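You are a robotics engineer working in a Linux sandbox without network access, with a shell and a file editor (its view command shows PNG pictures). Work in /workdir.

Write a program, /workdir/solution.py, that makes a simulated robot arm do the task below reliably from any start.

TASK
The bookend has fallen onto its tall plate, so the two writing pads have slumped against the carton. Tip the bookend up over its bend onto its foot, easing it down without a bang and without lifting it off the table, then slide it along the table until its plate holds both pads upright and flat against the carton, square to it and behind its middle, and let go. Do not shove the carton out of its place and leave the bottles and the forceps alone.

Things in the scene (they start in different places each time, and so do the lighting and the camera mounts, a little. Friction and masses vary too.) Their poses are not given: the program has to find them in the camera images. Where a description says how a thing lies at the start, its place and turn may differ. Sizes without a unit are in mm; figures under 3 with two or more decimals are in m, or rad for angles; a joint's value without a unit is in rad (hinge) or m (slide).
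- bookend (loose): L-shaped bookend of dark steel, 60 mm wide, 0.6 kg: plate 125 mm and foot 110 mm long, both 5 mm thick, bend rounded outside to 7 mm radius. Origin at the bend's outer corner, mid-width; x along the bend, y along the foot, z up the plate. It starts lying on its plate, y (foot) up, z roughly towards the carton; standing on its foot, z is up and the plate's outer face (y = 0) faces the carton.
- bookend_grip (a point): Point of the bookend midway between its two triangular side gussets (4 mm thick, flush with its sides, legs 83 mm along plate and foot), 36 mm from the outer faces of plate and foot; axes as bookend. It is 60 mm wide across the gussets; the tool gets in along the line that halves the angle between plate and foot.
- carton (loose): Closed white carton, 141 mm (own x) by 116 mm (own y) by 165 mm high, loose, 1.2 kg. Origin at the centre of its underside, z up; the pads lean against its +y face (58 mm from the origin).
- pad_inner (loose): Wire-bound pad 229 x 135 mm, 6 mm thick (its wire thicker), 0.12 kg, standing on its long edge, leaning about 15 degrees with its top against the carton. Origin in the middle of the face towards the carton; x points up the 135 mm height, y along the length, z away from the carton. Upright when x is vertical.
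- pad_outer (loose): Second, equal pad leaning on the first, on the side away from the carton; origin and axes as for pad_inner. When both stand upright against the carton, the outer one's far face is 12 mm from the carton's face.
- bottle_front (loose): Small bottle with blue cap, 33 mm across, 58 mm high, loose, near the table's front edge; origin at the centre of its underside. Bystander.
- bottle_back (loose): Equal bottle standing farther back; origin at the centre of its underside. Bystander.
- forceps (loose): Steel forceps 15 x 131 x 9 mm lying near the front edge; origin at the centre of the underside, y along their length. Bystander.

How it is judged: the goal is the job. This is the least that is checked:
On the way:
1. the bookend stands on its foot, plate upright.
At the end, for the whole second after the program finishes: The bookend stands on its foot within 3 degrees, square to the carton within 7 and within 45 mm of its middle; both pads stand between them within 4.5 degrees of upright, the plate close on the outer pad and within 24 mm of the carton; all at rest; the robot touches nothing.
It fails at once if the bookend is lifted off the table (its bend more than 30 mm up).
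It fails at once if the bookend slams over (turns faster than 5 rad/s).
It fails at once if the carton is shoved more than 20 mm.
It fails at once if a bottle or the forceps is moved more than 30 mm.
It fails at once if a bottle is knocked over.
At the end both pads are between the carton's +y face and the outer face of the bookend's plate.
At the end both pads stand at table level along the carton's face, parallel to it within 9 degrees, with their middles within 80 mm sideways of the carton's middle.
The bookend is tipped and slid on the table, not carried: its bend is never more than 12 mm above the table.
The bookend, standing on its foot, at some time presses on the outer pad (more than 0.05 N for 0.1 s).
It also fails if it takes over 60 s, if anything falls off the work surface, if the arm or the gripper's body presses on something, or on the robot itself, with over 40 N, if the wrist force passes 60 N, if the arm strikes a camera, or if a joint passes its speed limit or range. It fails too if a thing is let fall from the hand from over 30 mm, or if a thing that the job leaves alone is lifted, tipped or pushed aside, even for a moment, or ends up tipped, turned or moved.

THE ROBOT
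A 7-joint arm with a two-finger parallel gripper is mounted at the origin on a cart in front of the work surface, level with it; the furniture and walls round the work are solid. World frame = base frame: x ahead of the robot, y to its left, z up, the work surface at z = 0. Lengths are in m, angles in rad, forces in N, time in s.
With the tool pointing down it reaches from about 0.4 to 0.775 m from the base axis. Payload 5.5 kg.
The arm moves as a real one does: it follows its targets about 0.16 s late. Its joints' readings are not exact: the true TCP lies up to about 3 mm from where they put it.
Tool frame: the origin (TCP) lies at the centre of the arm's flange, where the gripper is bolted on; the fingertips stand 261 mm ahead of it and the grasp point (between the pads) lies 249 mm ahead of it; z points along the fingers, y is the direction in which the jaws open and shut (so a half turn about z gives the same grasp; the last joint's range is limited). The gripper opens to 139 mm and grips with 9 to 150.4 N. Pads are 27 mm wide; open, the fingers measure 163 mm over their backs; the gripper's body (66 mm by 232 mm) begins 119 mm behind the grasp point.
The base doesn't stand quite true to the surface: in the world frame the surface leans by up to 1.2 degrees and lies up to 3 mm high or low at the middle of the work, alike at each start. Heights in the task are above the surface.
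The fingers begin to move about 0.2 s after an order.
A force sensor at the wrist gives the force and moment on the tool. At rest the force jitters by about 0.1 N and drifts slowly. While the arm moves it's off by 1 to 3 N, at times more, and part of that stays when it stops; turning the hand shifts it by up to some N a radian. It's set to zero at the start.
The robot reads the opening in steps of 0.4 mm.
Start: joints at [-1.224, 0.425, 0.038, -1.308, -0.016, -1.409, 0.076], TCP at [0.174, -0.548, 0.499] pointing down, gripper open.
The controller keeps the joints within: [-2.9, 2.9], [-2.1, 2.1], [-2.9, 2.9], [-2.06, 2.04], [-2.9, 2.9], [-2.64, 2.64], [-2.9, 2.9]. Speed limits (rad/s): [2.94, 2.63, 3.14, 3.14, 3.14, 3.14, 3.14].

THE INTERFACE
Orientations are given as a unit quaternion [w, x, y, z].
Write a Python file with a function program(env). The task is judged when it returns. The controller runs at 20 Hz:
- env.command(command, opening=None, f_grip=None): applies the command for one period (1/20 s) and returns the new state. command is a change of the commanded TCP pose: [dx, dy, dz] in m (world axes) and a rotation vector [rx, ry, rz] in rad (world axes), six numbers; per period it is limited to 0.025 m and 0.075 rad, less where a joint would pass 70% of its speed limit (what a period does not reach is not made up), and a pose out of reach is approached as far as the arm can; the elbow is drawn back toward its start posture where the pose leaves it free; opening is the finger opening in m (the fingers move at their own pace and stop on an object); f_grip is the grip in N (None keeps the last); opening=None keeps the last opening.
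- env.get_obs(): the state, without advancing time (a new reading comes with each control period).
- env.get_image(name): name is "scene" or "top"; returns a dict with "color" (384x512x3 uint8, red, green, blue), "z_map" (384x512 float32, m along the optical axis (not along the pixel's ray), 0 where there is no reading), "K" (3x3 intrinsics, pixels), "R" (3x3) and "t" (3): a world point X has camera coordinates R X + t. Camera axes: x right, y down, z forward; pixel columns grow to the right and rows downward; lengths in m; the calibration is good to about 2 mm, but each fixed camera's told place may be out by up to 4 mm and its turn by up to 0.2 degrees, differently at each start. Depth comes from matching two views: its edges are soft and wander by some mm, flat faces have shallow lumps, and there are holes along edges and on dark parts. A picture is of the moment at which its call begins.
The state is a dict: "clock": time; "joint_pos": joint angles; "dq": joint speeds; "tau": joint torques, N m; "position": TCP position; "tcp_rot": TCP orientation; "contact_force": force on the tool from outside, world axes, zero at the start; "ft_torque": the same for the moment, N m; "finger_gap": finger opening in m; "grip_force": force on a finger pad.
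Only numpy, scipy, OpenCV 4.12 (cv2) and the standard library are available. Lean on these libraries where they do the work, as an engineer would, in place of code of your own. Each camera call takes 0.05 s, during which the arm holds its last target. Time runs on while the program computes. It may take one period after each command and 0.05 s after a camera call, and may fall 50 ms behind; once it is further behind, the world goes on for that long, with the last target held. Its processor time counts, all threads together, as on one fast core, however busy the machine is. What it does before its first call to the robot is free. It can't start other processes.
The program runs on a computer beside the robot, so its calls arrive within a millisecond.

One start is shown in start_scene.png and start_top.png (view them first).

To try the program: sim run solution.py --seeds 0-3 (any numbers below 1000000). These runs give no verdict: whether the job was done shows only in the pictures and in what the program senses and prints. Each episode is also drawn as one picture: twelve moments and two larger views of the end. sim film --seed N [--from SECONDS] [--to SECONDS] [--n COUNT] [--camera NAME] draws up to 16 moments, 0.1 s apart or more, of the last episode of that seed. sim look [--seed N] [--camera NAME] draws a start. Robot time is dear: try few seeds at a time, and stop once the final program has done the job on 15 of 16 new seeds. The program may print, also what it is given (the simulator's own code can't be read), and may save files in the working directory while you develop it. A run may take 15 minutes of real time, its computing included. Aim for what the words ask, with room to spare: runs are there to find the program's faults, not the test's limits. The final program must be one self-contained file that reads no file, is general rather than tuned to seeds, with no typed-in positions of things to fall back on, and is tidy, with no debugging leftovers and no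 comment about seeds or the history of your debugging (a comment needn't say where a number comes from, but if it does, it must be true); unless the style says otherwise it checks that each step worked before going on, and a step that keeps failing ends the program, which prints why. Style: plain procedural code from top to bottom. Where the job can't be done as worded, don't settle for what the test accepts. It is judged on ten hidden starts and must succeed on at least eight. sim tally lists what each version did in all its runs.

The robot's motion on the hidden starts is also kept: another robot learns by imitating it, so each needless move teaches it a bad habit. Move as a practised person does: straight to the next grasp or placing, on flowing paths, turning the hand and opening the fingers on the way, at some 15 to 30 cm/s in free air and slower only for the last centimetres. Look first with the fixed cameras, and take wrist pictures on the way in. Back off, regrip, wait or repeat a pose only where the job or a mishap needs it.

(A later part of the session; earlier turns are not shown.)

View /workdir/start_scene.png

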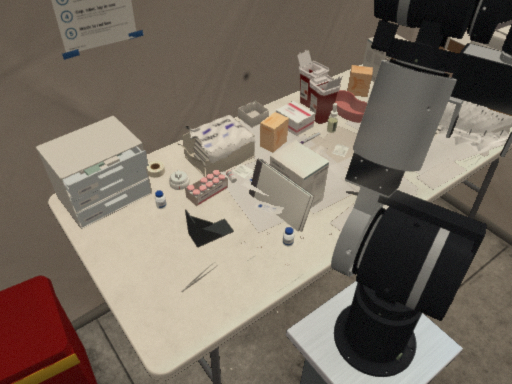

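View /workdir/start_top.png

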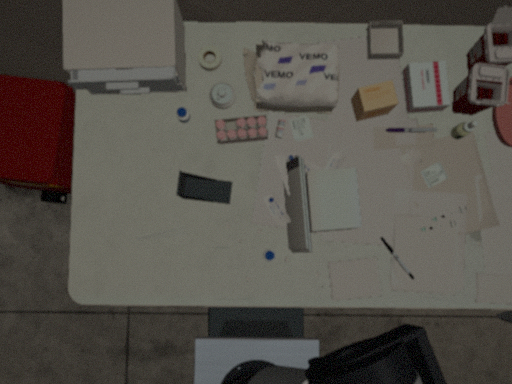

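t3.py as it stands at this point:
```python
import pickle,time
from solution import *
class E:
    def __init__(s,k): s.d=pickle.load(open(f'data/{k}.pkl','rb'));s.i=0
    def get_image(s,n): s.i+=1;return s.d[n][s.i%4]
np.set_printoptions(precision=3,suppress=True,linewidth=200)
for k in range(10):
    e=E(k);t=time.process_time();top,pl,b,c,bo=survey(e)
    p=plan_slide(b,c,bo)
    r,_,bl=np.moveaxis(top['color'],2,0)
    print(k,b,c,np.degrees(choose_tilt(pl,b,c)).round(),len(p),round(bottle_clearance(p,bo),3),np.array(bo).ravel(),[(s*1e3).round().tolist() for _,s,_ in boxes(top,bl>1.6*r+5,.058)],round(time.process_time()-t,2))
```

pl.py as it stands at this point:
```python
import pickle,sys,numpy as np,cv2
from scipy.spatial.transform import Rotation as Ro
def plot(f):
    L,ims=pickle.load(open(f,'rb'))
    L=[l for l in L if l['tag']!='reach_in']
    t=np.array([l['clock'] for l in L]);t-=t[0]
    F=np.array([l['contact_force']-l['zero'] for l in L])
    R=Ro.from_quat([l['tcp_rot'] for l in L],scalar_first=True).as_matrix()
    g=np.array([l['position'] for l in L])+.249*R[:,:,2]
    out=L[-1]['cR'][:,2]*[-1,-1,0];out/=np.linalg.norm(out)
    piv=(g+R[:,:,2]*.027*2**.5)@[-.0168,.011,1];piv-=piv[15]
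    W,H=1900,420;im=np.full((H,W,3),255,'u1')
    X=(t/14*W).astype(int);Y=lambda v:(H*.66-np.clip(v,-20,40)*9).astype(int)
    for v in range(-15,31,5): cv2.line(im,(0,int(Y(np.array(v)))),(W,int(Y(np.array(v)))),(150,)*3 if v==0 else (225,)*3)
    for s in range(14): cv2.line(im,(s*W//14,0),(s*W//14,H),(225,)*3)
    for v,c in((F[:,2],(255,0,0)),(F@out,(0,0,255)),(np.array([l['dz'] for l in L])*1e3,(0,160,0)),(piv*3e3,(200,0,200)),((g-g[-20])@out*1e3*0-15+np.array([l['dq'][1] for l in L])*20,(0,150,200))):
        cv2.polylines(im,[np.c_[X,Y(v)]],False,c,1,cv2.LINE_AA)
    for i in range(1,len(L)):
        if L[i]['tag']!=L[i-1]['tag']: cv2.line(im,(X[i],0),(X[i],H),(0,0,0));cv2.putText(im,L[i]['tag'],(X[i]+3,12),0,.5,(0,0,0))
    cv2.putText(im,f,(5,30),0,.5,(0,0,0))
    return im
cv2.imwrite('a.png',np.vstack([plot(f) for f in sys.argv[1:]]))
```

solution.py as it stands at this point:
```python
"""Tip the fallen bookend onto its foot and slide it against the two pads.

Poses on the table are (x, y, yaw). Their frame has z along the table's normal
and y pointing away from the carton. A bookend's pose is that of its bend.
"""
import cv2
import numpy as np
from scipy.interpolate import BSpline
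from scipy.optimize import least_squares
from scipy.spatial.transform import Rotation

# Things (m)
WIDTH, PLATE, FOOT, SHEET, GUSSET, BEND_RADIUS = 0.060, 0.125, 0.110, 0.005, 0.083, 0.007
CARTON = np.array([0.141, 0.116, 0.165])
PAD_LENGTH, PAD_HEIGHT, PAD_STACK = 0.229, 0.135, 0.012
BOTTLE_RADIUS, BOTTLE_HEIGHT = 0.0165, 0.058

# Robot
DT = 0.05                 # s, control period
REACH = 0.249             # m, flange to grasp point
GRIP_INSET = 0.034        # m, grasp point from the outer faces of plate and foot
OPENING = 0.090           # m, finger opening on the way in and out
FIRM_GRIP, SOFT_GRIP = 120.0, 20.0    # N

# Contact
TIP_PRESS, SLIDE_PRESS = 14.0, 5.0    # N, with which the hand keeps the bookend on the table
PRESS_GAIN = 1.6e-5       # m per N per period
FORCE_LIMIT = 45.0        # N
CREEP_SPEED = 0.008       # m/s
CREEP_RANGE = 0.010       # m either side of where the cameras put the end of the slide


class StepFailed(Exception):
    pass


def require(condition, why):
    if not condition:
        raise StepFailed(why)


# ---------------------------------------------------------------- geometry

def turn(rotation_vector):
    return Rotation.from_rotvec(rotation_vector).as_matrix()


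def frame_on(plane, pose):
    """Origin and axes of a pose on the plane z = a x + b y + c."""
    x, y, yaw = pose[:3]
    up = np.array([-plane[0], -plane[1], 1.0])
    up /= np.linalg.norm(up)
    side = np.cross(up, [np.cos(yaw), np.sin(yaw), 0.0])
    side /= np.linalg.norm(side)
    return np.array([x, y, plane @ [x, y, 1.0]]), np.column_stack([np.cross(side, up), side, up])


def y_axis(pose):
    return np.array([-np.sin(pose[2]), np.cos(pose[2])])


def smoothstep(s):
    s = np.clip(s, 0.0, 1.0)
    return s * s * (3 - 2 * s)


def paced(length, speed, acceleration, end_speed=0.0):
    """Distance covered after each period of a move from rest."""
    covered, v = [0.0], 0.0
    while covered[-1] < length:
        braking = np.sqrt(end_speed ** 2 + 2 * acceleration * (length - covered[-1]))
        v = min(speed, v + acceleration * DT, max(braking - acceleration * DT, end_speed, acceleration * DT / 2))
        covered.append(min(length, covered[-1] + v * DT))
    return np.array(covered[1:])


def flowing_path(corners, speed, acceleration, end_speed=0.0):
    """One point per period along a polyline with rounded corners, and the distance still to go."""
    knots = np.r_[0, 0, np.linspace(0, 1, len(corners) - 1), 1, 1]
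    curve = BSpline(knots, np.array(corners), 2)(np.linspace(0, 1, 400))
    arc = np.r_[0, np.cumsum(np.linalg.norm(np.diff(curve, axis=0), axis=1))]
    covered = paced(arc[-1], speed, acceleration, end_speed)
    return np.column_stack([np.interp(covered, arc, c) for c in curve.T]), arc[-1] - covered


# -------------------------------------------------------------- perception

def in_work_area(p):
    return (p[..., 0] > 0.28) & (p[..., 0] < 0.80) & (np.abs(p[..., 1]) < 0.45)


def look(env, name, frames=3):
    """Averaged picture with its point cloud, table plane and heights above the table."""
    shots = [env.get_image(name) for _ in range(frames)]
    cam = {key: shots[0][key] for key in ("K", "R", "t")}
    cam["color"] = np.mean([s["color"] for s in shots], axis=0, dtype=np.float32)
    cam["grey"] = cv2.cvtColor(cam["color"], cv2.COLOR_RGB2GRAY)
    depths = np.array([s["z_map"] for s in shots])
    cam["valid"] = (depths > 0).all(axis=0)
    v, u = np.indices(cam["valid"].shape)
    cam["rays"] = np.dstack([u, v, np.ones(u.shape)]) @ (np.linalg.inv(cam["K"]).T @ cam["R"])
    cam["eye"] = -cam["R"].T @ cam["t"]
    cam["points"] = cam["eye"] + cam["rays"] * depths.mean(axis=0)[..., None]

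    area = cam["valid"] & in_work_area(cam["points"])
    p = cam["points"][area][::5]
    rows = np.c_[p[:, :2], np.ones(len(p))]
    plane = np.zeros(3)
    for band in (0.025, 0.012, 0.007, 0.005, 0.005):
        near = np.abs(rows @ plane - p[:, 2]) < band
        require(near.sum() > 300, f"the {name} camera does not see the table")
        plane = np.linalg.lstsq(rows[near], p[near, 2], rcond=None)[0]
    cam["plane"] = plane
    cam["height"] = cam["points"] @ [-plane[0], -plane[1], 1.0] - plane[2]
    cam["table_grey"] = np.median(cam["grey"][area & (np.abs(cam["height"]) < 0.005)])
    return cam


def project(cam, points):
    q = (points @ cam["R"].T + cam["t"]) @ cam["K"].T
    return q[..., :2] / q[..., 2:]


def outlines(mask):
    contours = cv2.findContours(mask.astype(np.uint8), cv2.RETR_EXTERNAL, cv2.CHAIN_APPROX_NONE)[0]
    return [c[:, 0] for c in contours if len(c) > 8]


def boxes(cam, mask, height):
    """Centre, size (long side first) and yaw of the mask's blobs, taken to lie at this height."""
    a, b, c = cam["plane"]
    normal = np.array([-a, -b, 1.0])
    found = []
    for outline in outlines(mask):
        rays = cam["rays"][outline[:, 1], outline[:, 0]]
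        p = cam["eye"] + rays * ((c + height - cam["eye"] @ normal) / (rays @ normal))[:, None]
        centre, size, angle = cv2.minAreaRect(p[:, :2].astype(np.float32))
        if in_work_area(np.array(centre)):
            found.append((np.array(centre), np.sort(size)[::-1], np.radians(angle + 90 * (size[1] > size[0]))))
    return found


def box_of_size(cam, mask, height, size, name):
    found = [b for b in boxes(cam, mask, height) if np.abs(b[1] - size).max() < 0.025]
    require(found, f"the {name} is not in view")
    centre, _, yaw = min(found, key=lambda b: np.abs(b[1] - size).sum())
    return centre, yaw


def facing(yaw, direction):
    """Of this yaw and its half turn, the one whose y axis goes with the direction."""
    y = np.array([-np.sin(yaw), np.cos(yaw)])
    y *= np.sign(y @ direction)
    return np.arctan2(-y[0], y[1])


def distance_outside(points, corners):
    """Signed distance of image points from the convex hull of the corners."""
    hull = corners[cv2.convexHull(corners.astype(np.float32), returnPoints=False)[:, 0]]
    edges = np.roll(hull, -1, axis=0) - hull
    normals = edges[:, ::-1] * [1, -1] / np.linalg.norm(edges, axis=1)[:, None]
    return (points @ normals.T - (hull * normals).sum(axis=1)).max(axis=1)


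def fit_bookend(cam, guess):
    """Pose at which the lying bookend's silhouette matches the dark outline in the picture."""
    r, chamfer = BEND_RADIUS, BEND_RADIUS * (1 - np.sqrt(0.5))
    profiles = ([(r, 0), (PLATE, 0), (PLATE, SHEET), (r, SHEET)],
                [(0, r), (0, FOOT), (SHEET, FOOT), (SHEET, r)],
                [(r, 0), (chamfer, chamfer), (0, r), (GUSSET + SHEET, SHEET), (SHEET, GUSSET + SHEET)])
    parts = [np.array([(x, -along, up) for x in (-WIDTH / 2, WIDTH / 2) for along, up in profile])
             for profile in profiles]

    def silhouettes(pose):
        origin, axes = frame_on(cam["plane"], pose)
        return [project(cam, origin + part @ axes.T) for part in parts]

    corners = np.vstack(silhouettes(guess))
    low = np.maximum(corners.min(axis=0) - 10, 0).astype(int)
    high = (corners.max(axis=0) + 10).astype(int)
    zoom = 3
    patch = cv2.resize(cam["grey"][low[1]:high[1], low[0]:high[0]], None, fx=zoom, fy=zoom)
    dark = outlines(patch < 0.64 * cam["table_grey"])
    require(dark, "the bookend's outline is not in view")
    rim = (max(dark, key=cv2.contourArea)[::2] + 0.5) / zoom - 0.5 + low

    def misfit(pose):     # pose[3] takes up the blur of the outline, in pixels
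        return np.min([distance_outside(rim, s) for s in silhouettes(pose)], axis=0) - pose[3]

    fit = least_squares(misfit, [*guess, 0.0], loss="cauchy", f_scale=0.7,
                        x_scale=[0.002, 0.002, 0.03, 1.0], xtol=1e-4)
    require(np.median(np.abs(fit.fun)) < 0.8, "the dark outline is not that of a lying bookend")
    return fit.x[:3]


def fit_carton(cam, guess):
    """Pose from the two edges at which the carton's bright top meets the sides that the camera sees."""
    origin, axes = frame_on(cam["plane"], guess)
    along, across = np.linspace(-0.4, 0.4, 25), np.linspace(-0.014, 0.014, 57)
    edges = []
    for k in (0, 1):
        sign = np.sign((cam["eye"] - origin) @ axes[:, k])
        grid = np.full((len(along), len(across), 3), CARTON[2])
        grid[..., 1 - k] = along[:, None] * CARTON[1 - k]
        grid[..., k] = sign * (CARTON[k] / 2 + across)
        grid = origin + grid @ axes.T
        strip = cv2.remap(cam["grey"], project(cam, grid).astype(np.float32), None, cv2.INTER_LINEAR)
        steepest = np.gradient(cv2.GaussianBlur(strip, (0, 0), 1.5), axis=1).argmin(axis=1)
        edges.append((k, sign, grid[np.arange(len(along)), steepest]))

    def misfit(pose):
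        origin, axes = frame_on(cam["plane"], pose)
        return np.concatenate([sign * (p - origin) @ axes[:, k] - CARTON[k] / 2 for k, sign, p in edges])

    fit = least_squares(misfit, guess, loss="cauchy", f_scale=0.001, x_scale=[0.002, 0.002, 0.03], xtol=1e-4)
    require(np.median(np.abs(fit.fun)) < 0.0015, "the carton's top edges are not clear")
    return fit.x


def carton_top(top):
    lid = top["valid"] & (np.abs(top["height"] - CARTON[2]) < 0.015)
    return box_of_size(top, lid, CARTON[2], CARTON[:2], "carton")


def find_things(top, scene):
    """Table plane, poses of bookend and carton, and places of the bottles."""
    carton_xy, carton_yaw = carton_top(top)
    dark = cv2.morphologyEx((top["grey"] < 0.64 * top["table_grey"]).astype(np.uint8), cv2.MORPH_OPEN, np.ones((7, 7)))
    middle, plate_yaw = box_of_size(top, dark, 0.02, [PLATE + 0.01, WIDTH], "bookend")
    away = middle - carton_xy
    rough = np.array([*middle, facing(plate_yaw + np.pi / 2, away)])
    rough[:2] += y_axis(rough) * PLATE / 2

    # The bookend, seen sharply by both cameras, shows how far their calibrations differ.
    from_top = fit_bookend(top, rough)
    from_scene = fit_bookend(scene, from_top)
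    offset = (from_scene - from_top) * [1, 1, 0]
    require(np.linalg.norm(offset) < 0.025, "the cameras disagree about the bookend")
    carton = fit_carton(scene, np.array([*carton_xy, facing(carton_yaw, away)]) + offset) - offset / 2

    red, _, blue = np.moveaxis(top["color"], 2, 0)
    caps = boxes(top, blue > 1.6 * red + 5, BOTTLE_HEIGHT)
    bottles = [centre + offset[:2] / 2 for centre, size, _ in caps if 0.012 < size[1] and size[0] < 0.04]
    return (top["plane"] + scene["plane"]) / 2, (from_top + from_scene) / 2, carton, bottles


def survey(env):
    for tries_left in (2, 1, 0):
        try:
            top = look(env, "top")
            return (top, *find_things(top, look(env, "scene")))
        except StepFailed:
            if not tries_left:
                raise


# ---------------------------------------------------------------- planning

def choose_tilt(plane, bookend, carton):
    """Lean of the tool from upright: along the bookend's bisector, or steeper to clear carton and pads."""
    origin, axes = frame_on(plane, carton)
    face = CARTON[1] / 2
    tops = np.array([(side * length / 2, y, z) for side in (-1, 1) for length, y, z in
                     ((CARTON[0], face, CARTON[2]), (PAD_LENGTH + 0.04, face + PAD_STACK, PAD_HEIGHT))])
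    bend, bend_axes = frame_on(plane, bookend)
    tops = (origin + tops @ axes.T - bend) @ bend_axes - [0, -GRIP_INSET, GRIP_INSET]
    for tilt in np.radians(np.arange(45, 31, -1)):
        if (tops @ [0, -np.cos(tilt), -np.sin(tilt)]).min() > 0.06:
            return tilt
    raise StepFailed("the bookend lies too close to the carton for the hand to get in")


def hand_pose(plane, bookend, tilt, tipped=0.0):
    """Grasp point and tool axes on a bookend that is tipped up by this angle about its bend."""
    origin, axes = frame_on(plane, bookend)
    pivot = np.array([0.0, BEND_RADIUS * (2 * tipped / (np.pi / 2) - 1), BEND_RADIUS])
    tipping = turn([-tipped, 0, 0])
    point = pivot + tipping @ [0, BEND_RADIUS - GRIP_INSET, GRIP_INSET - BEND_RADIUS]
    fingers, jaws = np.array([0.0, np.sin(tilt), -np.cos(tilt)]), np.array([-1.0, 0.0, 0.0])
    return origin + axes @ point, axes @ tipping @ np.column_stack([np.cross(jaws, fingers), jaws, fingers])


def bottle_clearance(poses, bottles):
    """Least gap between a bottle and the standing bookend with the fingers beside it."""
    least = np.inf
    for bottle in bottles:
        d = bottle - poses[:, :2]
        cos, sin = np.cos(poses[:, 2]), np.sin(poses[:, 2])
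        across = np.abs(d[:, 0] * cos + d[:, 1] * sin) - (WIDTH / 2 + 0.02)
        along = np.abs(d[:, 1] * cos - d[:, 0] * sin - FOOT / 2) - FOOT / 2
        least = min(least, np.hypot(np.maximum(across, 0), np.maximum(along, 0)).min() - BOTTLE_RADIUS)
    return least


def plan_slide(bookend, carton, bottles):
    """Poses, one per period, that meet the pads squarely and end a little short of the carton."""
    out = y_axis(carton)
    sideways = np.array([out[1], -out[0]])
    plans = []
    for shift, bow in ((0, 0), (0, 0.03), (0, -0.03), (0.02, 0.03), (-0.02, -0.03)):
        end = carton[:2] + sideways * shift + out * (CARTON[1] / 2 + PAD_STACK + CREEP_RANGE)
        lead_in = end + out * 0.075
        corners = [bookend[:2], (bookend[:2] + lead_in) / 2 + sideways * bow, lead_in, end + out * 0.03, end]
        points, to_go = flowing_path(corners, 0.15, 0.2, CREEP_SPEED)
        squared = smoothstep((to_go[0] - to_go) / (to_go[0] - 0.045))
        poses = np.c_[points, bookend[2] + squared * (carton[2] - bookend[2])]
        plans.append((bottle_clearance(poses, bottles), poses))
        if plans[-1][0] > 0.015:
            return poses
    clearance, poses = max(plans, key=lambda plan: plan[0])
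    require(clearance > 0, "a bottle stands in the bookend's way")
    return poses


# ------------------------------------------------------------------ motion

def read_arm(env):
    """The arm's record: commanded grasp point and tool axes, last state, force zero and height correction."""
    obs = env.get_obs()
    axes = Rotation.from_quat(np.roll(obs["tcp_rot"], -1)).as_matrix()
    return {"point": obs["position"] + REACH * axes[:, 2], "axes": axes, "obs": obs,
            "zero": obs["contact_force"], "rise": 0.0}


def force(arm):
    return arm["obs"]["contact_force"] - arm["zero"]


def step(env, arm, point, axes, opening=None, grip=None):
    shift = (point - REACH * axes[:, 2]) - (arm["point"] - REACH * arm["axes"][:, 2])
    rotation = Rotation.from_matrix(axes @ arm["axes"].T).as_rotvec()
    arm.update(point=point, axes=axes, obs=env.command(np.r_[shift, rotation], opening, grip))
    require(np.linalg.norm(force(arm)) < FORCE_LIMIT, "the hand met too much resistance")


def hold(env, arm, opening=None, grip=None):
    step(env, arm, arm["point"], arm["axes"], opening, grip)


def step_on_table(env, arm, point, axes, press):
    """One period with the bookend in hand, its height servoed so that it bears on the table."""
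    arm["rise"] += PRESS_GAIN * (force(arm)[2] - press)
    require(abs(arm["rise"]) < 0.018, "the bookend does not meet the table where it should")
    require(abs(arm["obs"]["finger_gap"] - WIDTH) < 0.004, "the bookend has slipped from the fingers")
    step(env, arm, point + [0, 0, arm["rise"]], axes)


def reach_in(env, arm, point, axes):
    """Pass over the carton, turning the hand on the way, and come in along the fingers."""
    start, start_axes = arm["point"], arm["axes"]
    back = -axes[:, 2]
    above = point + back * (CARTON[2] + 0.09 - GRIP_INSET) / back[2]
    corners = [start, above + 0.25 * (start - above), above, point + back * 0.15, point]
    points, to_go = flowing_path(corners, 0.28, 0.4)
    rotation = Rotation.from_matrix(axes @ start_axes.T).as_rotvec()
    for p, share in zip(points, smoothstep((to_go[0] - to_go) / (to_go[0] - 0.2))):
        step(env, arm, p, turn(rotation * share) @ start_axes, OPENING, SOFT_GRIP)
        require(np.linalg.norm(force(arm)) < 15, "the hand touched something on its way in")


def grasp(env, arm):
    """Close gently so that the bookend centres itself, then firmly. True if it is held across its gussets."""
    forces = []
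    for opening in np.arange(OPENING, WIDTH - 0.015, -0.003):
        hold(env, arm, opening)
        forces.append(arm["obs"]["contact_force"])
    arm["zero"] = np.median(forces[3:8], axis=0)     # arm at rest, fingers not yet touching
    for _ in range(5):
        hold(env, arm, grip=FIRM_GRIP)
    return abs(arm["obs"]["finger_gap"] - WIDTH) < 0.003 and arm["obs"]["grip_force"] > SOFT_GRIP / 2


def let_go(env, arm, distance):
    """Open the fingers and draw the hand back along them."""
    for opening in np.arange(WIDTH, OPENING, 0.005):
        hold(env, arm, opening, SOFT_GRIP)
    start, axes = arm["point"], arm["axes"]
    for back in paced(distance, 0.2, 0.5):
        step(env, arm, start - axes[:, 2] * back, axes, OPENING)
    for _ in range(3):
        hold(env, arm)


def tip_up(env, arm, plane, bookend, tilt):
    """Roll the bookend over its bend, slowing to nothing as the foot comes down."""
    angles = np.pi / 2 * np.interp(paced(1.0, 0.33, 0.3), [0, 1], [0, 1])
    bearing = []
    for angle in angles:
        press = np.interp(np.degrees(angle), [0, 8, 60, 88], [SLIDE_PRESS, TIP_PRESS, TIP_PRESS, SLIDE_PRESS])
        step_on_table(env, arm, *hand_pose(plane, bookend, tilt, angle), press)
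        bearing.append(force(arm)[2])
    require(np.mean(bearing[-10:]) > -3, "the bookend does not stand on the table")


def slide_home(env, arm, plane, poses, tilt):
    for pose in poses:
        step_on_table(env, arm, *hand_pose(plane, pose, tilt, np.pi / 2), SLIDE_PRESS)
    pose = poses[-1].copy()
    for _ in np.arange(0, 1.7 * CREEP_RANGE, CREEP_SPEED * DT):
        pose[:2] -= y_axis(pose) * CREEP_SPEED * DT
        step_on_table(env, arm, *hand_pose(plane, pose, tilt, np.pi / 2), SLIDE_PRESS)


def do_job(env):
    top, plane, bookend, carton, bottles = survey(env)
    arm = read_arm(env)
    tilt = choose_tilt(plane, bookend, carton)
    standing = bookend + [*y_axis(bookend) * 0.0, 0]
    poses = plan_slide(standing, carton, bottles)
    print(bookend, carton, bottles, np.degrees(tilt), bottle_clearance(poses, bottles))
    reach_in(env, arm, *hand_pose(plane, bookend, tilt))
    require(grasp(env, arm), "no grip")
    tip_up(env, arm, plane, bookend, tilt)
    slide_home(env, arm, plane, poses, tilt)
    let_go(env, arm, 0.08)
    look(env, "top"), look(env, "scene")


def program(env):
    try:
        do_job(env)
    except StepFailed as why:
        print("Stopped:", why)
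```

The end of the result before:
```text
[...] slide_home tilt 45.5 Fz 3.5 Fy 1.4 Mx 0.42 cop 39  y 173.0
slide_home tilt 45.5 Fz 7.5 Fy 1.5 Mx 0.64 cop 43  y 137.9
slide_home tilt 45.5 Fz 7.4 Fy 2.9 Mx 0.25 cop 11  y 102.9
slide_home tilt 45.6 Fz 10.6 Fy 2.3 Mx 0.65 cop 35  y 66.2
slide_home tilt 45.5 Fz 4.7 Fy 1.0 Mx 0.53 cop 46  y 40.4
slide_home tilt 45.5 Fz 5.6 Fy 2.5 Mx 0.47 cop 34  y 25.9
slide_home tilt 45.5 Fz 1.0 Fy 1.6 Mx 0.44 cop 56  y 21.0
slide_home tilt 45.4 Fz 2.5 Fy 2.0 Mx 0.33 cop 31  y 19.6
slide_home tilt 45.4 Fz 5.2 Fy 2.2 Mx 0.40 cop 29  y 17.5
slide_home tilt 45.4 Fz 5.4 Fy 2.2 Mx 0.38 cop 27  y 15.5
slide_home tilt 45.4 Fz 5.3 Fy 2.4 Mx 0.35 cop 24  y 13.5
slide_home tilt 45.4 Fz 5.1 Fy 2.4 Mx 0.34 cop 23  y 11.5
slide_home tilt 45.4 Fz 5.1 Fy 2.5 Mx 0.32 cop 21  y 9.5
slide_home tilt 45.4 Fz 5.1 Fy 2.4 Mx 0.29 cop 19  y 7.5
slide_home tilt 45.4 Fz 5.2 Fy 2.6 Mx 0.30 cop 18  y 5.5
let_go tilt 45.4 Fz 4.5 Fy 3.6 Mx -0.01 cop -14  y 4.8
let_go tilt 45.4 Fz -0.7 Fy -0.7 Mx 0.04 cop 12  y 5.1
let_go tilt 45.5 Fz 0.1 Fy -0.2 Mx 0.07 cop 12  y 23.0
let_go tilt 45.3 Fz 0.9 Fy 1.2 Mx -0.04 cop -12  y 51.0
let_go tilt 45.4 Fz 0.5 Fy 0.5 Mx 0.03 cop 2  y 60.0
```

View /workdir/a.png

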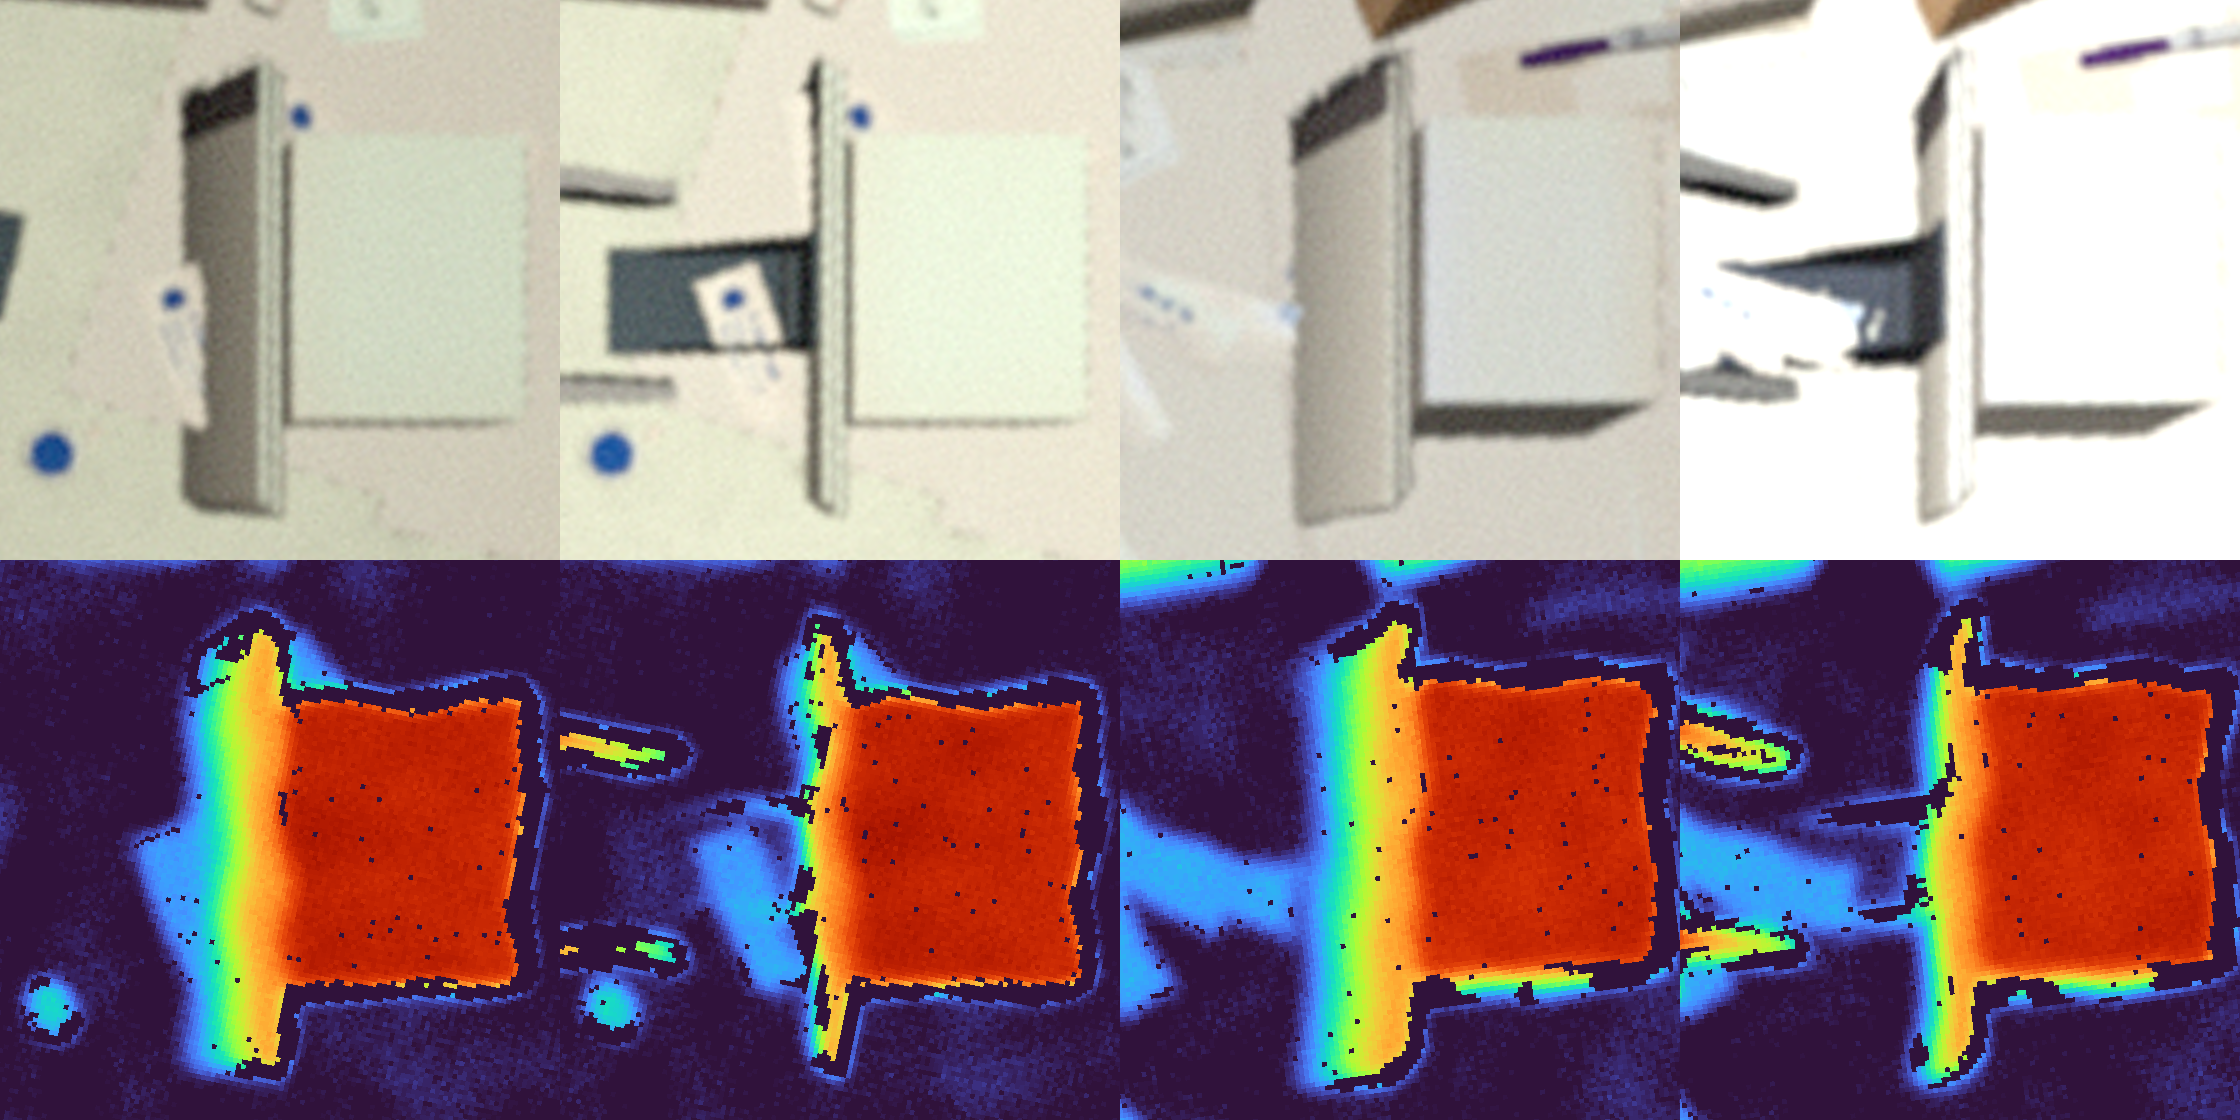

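```bash
cd /workdir; python3 - <<'E'
s=open('solution.py').read()
def rep(a,b):
    global s
    assert s.count(a)==1,a
    s=s.replace(a,b)
rep(s[s.index('# Contact\n'):s.index('class StepFailed')],'''# Contact
BOOKEND_WEIGHT = 5.9      # N
TIP_PRESS = 17.0          # N on the table; joint friction takes much of it away when the shoulder reverses
SLIDE_PRESS = 8.0         # N on the table
ARM_STIFFNESS = 13000.0   # N/m, vertical
PRESS_GAIN = 1.8e-5       # m per N per period
FORCE_LIMIT = 48.0        # N
STACK_FORCE = 1.6         # N above sliding friction: the pads are flat against the carton
CREEP_SPEED = 0.010       # m/s
CREEP_FROM, CREEP_TO = 0.020, -0.002    # m, plate to carton as the cameras have it


''')
rep('''        strip = cv2.remap(cam["grey"], project(cam, grid).astype(np.float32), None, cv2.INTER_LINEAR)
        steepest = np.gradient(cv2.GaussianBlur(strip, (0, 0), 1.5), axis=1).argmin(axis=1)
        edges.append((k, sign, grid[np.arange(len(along)), steepest]))
''','''        pixels = project(cam, grid).astype(np.float32)
        strip = cv2.remap(cam["grey"], pixels, None, cv2.INTER_LINEAR)
        steepest = np.gradient(cv2.GaussianBlur(strip, (0, 0), 1.5), axis=1).argmin(axis=1)
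        hidden = cv2.remap(arm_mask, pixels, None, cv2.INTER_NEAREST).any(axis=1)
        edges.append((k, sign, grid[np.arange(len(along)), steepest][~hidden]))
''')
rep('''    edges = []
    for k in (0, 1):''','''    arm_mask = cv2.dilate((cam["valid"] & (cam["height"] > 0.3)).astype(np.uint8), np.ones((11, 11)))
    edges = []
    for k in (0, 1):''')
rep('''    def misfit(pose):
        origin, axes = frame_on(cam["plane"], pose)
        return np.concatenate([sign * (p - origin) @ axes[:, k] - CARTON[k] / 2 for k, sign, p in edges])
''','''    def misfit(pose):     # a weak pull towards the guess settles whatever the arm hides
        origin, axes = frame_on(cam["plane"], pose)
        gaps = [sign * (p - origin) @ axes[:, k] - CARTON[k] / 2 for k, sign, p in edges]
        return np.concatenate([*gaps, (pose - guess) * [0.1, 0.1, 0.02]])
''')
rep('''def find_things(''','''def pads_stand_off(top, carton):
    """How far the outer pad's face, at half height and clear of the fingers, is from the carton's face."""
    origin, axes = frame_on(top["plane"], carton)
    x, y, z = ((top["points"][top["valid"]] - origin) @ axes - [0, CARTON[1] / 2, 0]).T
    face = (np.abs(x) > 0.055) & (np.abs(x) < 0.095) & (y > 0) & (y < 0.05) & (z > 0.055) & (z < 0.085)
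    return np.median(y[face]) if face.sum() > 10 else np.nan


def find_things(''')
rep('(CARTON[1] / 2 + PAD_STACK + CREEP_RANGE)','(CARTON[1] / 2 + CREEP_FROM)')
rep('flowing_path(corners, 0.15, 0.2, CREEP_SPEED)','flowing_path(corners, 0.16, 0.2, CREEP_SPEED)')
s=s[:s.index('def step_on_table')]+'''def step_on_table(env, arm, point, axes, press):
    """One period with the bookend in hand, its height servoed so that it bears on the table."""
    arm["rise"] += PRESS_GAIN * (force(arm)[2] - press)
    require(abs(arm["rise"]) < 0.018, "the bookend does not meet the table where it should")
    require(abs(arm["obs"]["finger_gap"] - WIDTH) < 0.004, "the bookend has slipped from the fingers")
    step(env, arm, point + [0, 0, arm["rise"] - press / ARM_STIFFNESS], axes)


def plan_reach(arm, point, axes):
    """Hand poses that pass over the carton, turning on the way, and come in along the fingers."""
    start, back = arm["point"], -axes[:, 2]
    above = point + back * (CARTON[2] + 0.09 - GRIP_INSET) / back[2]
    corners = [start, above + 0.25 * (start - above), above, point + back * 0.15, point]
    points, to_go = flowing_path(corners, 0.28, 0.4)
    rotation = Rotation.from_matrix(axes @ arm["axes"].T).as_rotvec()
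    shares = smoothstep((to_go[0] - to_go) / (to_go[0] - 0.2))
    return [(p, turn(rotation * share) @ arm["axes"]) for p, share in zip(points, shares)]


def follow(env, arm, path):
    for point, axes in path:
        step(env, arm, point, axes, OPENING, SOFT_GRIP)
        require(np.linalg.norm(force(arm)) < 15, "the hand touched something in free air")


def grasp(env, arm):
    """Close gently so that the bookend centres itself, then firmly. True if it is held across its gussets."""
    forces = []
    for opening in np.arange(OPENING, WIDTH - 0.015, -0.003):
        hold(env, arm, opening)
        forces.append(arm["obs"]["contact_force"])
    arm["zero"] = np.median(forces[3:8], axis=0)     # arm at rest, fingers not yet touching
    for _ in range(5):
        hold(env, arm, grip=FIRM_GRIP)
    return abs(arm["obs"]["finger_gap"] - WIDTH) < 0.003 and arm["obs"]["grip_force"] > SOFT_GRIP / 2


def open_fingers(env, arm):
    for _ in range(20):
        hold(env, arm, OPENING, SOFT_GRIP)
        if arm["obs"]["finger_gap"] > WIDTH + 0.008:
            return
    raise StepFailed("the fingers do not open")


def tip_up(env, arm, plane, bookend, tilt):
    """Roll the bookend over its bend, slowing to nothing as the foot comes down."""
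    bearing = []
    for angle in paced(np.pi / 2, 0.5, 0.5):
        press = np.interp(np.degrees(angle), [0, 6, 55, 85], [0, TIP_PRESS, TIP_PRESS, SLIDE_PRESS])
        step_on_table(env, arm, *hand_pose(plane, bookend, tilt, angle), press)
        bearing.append(force(arm)[2])
    lag = Rotation.from_matrix(read_arm(env)["axes"] @ arm["axes"].T).magnitude()
    require(lag < np.radians(2.5), "the arm cannot tip the bookend all the way")
    require(np.median(bearing[-10:]) > 0, "the tipped bookend does not bear on the table")


def slide(env, arm, plane, poses, carton, tilt):
    """Slide along the poses until the closed stack of pads pushes back. Returns the poses left over."""
    out = y_axis(carton)
    gaps = (poses[:, :2] - carton[:2]) @ out - CARTON[1] / 2
    friction, felt = [], 0
    for i, (pose, gap) in enumerate(zip(poses, gaps)):
        step_on_table(env, arm, *hand_pose(plane, pose, tilt, np.pi / 2), SLIDE_PRESS)
        drag, load = force(arm)[:2] @ out, max(force(arm)[2] + BOOKEND_WEIGHT, 3.0)
        if gap < CREEP_FROM + 0.015:
            friction.append(drag / load)
        if gap < CREEP_FROM + 0.002 and len(friction) > 5:
            felt = felt + 1 if drag - load * np.median(friction[:-2]) > STACK_FORCE else 0
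            if felt == 2:
                return poses[i + 1:]
    return poses[:0]


def do_job(env):
    # Find the bookend and take it across its gussets.
    arm = read_arm(env)
    for tries_left in (1, 0):
        before, plane, bookend, carton, bottles = survey(env)
        slumped, carton_place = pads_stand_off(before, carton), carton_top(before)[0]
        tilt = choose_tilt(plane, bookend, carton)
        poses = plan_slide(bookend, carton, bottles)
        way_in = plan_reach(arm, *hand_pose(plane, bookend, tilt))
        follow(env, arm, way_in)
        if grasp(env, arm):
            break
        open_fingers(env, arm)
        follow(env, arm, way_in[::-1])
        require(tries_left, "the fingers do not get hold of the bookend")

    tip_up(env, arm, plane, bookend, tilt)

    # Slide it home; push on only if the camera shows the pads still leaning.
    while True:
        poses = slide(env, arm, plane, poses, carton, tilt)
        after = look(env, "top", frames=1)
        leaning = slumped - pads_stand_off(after, carton) < 0.009
        shoved = np.linalg.norm(carton_top(after)[0] - carton_place) > 0.008
        if not leaning or shoved or len(poses) == 0:
            break

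    # Let go and draw the hand back along the fingers.
    open_fingers(env, arm)
    point, axes = arm["point"], arm["axes"]
    follow(env, arm, [(point - axes[:, 2] * back, axes) for back in paced(0.09, 0.2, 0.5)])
    require(not leaning, "the pads still lean")
    require(not shoved, "the carton has been pushed from its place")
    print("Done: the bookend holds the pads upright against the carton.")


def program(env):
    try:
        do_job(env)
    except StepFailed as why:
        print("Stopped:", why)
'''
rep('''    """Poses, one per period, that meet the pads squarely and end a little short of the carton."""''','''    """Poses, one per period, that pass the bottles, meet the pads squarely and end in a slow creep."""''')
rep('''        plans.append((bottle_clearance''','''        creep = np.arange(CREEP_SPEED * DT, CREEP_FROM - CREEP_TO, CREEP_SPEED * DT)
        poses = np.vstack([poses, poses[-1] - np.outer(creep, [*out, 0])])
        plans.append((bottle_clearance''')
open('solution.py','w').write(s)
w=open('wrap.txt').read()
w=w.replace("    try: _program(s)\n","    try:\n        _program(s)\n        for n in ('top','top','top','scene'): s.get_image(n)\n")
open('wrap.txt','w').write(w)
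E
OMP_NUM_THREADS=1 python3 t3.py | cut -c1-75
cat > an.py <<'E'
import pickle,sys,numpy as np,cv2
from solution import *
np.set_printoptions(precision=1,suppress=True,linewidth=200)
class E:
    def __init__(s,ims): s.ims=list(ims)
    def get_image(s,n):
        i=[k for k,(m,_) in enumerate(s.ims) if m==n][0];return s.ims.pop(i)[1]
tiles=[]
for f in sys.argv[1:]:
    L,ims=pickle.load(open(f,'rb'));e=E(ims)
    top,pl,b,c,bo=survey(e);O,A=frame_on(pl,c)
    Rs=lambda l:Rotation.from_quat(l['tcp_rot'],scalar_first=True).as_matrix()
    S=[l for l in L if l['tag']=='slide'];T=[l for l in L if l['tag']=='tip_up']
    Fz=lambda X:np.array([(l['contact_force']-l['zero'])[2] for l in X])
    chk=look(e,'top',1);end=look(E(ims[-4:]),'top')
    l=S[-1];g=l['position']+.249*Rs(l)[:,2]
    Fy=np.array([(l['contact_force']-l['zero'])@A[:,1] for l in S]);N=Fz(S)+5.9
    res=Fy-N*np.median((Fy/N)[-25:-2])
    imgs=[]
    gy,gx=np.meshgrid(np.arange(.17,-.08,-.0005),np.arange(.14,-.14,-.0005))
    for cam in(top,end):
        o,a=frame_on(cam['plane'],c);P=o+np.dstack([gx,gy,0*gx+.135])@a.T
        imgs.append(np.clip(cv2.remap(cam['color'],project(cam,P).astype('f4'),None,cv2.INTER_CUBIC)*190/cam['table_grey'],0,255).astype('u1')[...,::-1].copy())
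    gr=[cv2.GaussianBlur(cv2.cvtColor(i,6).astype('f4'),(0,0),2) for i in imgs]
    m=cv2.matchTemplate(gr[1][110:450,225:490],gr[0][120:440,235:480],cv2.TM_CCOEFF_NORMED);sh=(np.array(cv2.minMaxLoc(m)[3])-10)*.5
    Q=np.array([l['joint_pos'] for l in L])
    print(f[5:-4],'b',b*[1e3,1e3,57.3],'c',c*[1e3,1e3,57.3],'stop %.1f'%(((g-O)@A[:,1]-.092)*1e3),'res',res[-3:],'noise %.1f'%res[-22:-3].max(),'tipFz %.1f..%.1f n<-4.5:%d'%(Fz(T)[4:].min(),Fz(T).max(),(Fz(T)<-4.5).sum()),'slide %.1f..%.1f'%(Fz(S).min(),Fz(S).max()),'dz %.1f'%(1e3*T[-1]['dz']),'pads %.1f'%(1e3*(pads_stand_off(top,c)-pads_stand_off(chk,c))),'cart %.1f'%(1e3*np.linalg.norm(carton_top(chk)[0]-carton_top(top)[0])),sh,'q4 %.2f..%.2f q7 %.2f'%(Q[:,3].min(),Q[:,3].max(),Q[:,6].max()),len(ims),'clr %.0f'%(1e3*bottle_clearance(plan_slide(b,c,bo),bo)),len(bo))
    cv2.putText(imgs[1],f,(5,15),0,.5,(0,0,255));tiles.append(cv2.resize(imgs[1],None,fx=.8,fy=.8))
while len(tiles)%4: tiles.append(tiles[0]*0)
cv2.imwrite('b.png',np.vstack([np.hstack(tiles[i:i+4]) for i in range(0,len(tiles),4)]))
E
cat > go.sh <<'E'
cat solution.py wrap.txt > dev.py; sim run dev.py --seeds $1 > out.txt; grep -v -E "drawn|printed" out.txt | sed 's/(forces.*limit)//'
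F=$(grep -o 'logs/r[0-9]*.pkl' out.txt); python3 an.py $F; python3 pl.py $(echo $F | cut -d' ' -f1-4)
E
sh go.sh 3-6
```

View /workdir/a.png

View /workdir/b.png

```text
0 [ 0.544  0.123 -0.238] [ 0.447 -0.227 -0.192] 45.0 96 0.029 [0.372 0.019 
1 [ 0.51   0.187 -0.035] [ 0.525 -0.134  0.182] 44.0 90 0.019 [0.409 0.023 
2 [0.519 0.177 0.088] [ 0.563 -0.283 -0.164] 45.0 109 0.081 [0.396 0.055 0.
3 [0.52  0.165 0.318] [ 0.49  -0.224  0.037] 45.0 99 0.038 [ 0.378 -0.005  
4 [ 0.515  0.185 -0.096] [ 0.537 -0.262 -0.163] 45.0 107 0.062 [0.41  0.033
5 [0.517 0.199 0.24 ] [ 0.549 -0.255 -0.085] 45.0 107 0.061 [ 0.401 -0.015 
6 [0.493 0.2   0.201] [ 0.516 -0.181 -0.048] 45.0 98 0.097 [ 0.356 -0.009  
7 [ 0.502  0.133 -0.059] [ 0.506 -0.232  0.113] 45.0 96 0.045 [0.368 0.006 
8 [0.503 0.156 0.034] [ 0.5   -0.212 -0.114] 45.0 96 0.079 [0.366 0.036 0.6
9 [0.492 0.188 0.198] [ 0.57  -0.316  0.111] 45.0 114 0.042 [0.403 0.067 0.
seed 3: ran (15.95 s)
  peaks : {'wrist_N': 35.3, 'joint_speed': 0.24}
    Done: the bookend holds the pads upright against the carton.
    LOG logs/r92211.pkl
seed 4: ran (16.6 s, 0.05 s of it while the program computed)
  peaks : {'wrist_N': 25.27, 'joint_speed': 0.28}
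    Done: the bookend holds the pads upright against the carton.
    LOG logs/r1398.pkl
seed 5: ran (16.65 s)
  peaks : {'wrist_N': 21.5, 'joint_speed': 0.22}
    Done: the bookend holds the pads upright against the carton.
    LOG logs/r86521.pkl
seed 6: ran (16.4 s)
  peaks : {'wrist_N': 24.04, 'joint_speed': 0.24}
    Done: the bookend holds the pads upright against the carton.
    LOG logs/r79597.pkl
4 run
r92211 b [519.7 164.7  18.2] c [ 490.3 -224.3    2.1] stop 14.3 res [0.4 2.8 4.6] noise 0.6 tipFz -4.1..35.4 n<-4.5:0 slide -0.0..16.1 dz 1.5 pads 17.7 cart 0.8 [1.5 0. ] q4 -1.88..-0.84 q7 2.46 11 clr 38 2
r1398 b [515.1 184.7  -5.5] c [ 536.1 -262.    -9.4] stop 9.7 res [0.2 2.2 3.1] noise 0.5 tipFz 2.1..25.2 n<-4.5:0 slide 0.6..16.9 dz -1.4 pads 17.1 cart 1.4 [ 1.  -0.5] q4 -1.84..-0.99 q7 2.56 11 clr 62 2
r86521 b [516.8 199.4  13.8] c [ 548.5 -254.7   -4.8] stop 10.9 res [0.  2.4 2.5] noise 0.6 tipFz -2.9..21.3 n<-4.5:0 slide -1.3..17.1 dz -6.5 pads 14.4 cart 0.6 [ 2.  -0.5] q4 -1.68..-1.04 q7 2.46 11 clr 62 2
r79597 b [492.6 200.1  11.5] c [ 515.7 -181.3   -2.7] stop 9.4 res [1.  3.5 3.8] noise 0.3 tipFz -2.6..23.9 n<-4.5:0 slide 3.3..17.5 dz -2.9 pads 15.1 cart 1.5 [ 1.5 -0.5] q4 -1.76..-1.17 q7 2.50 11 clr 97 2
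```

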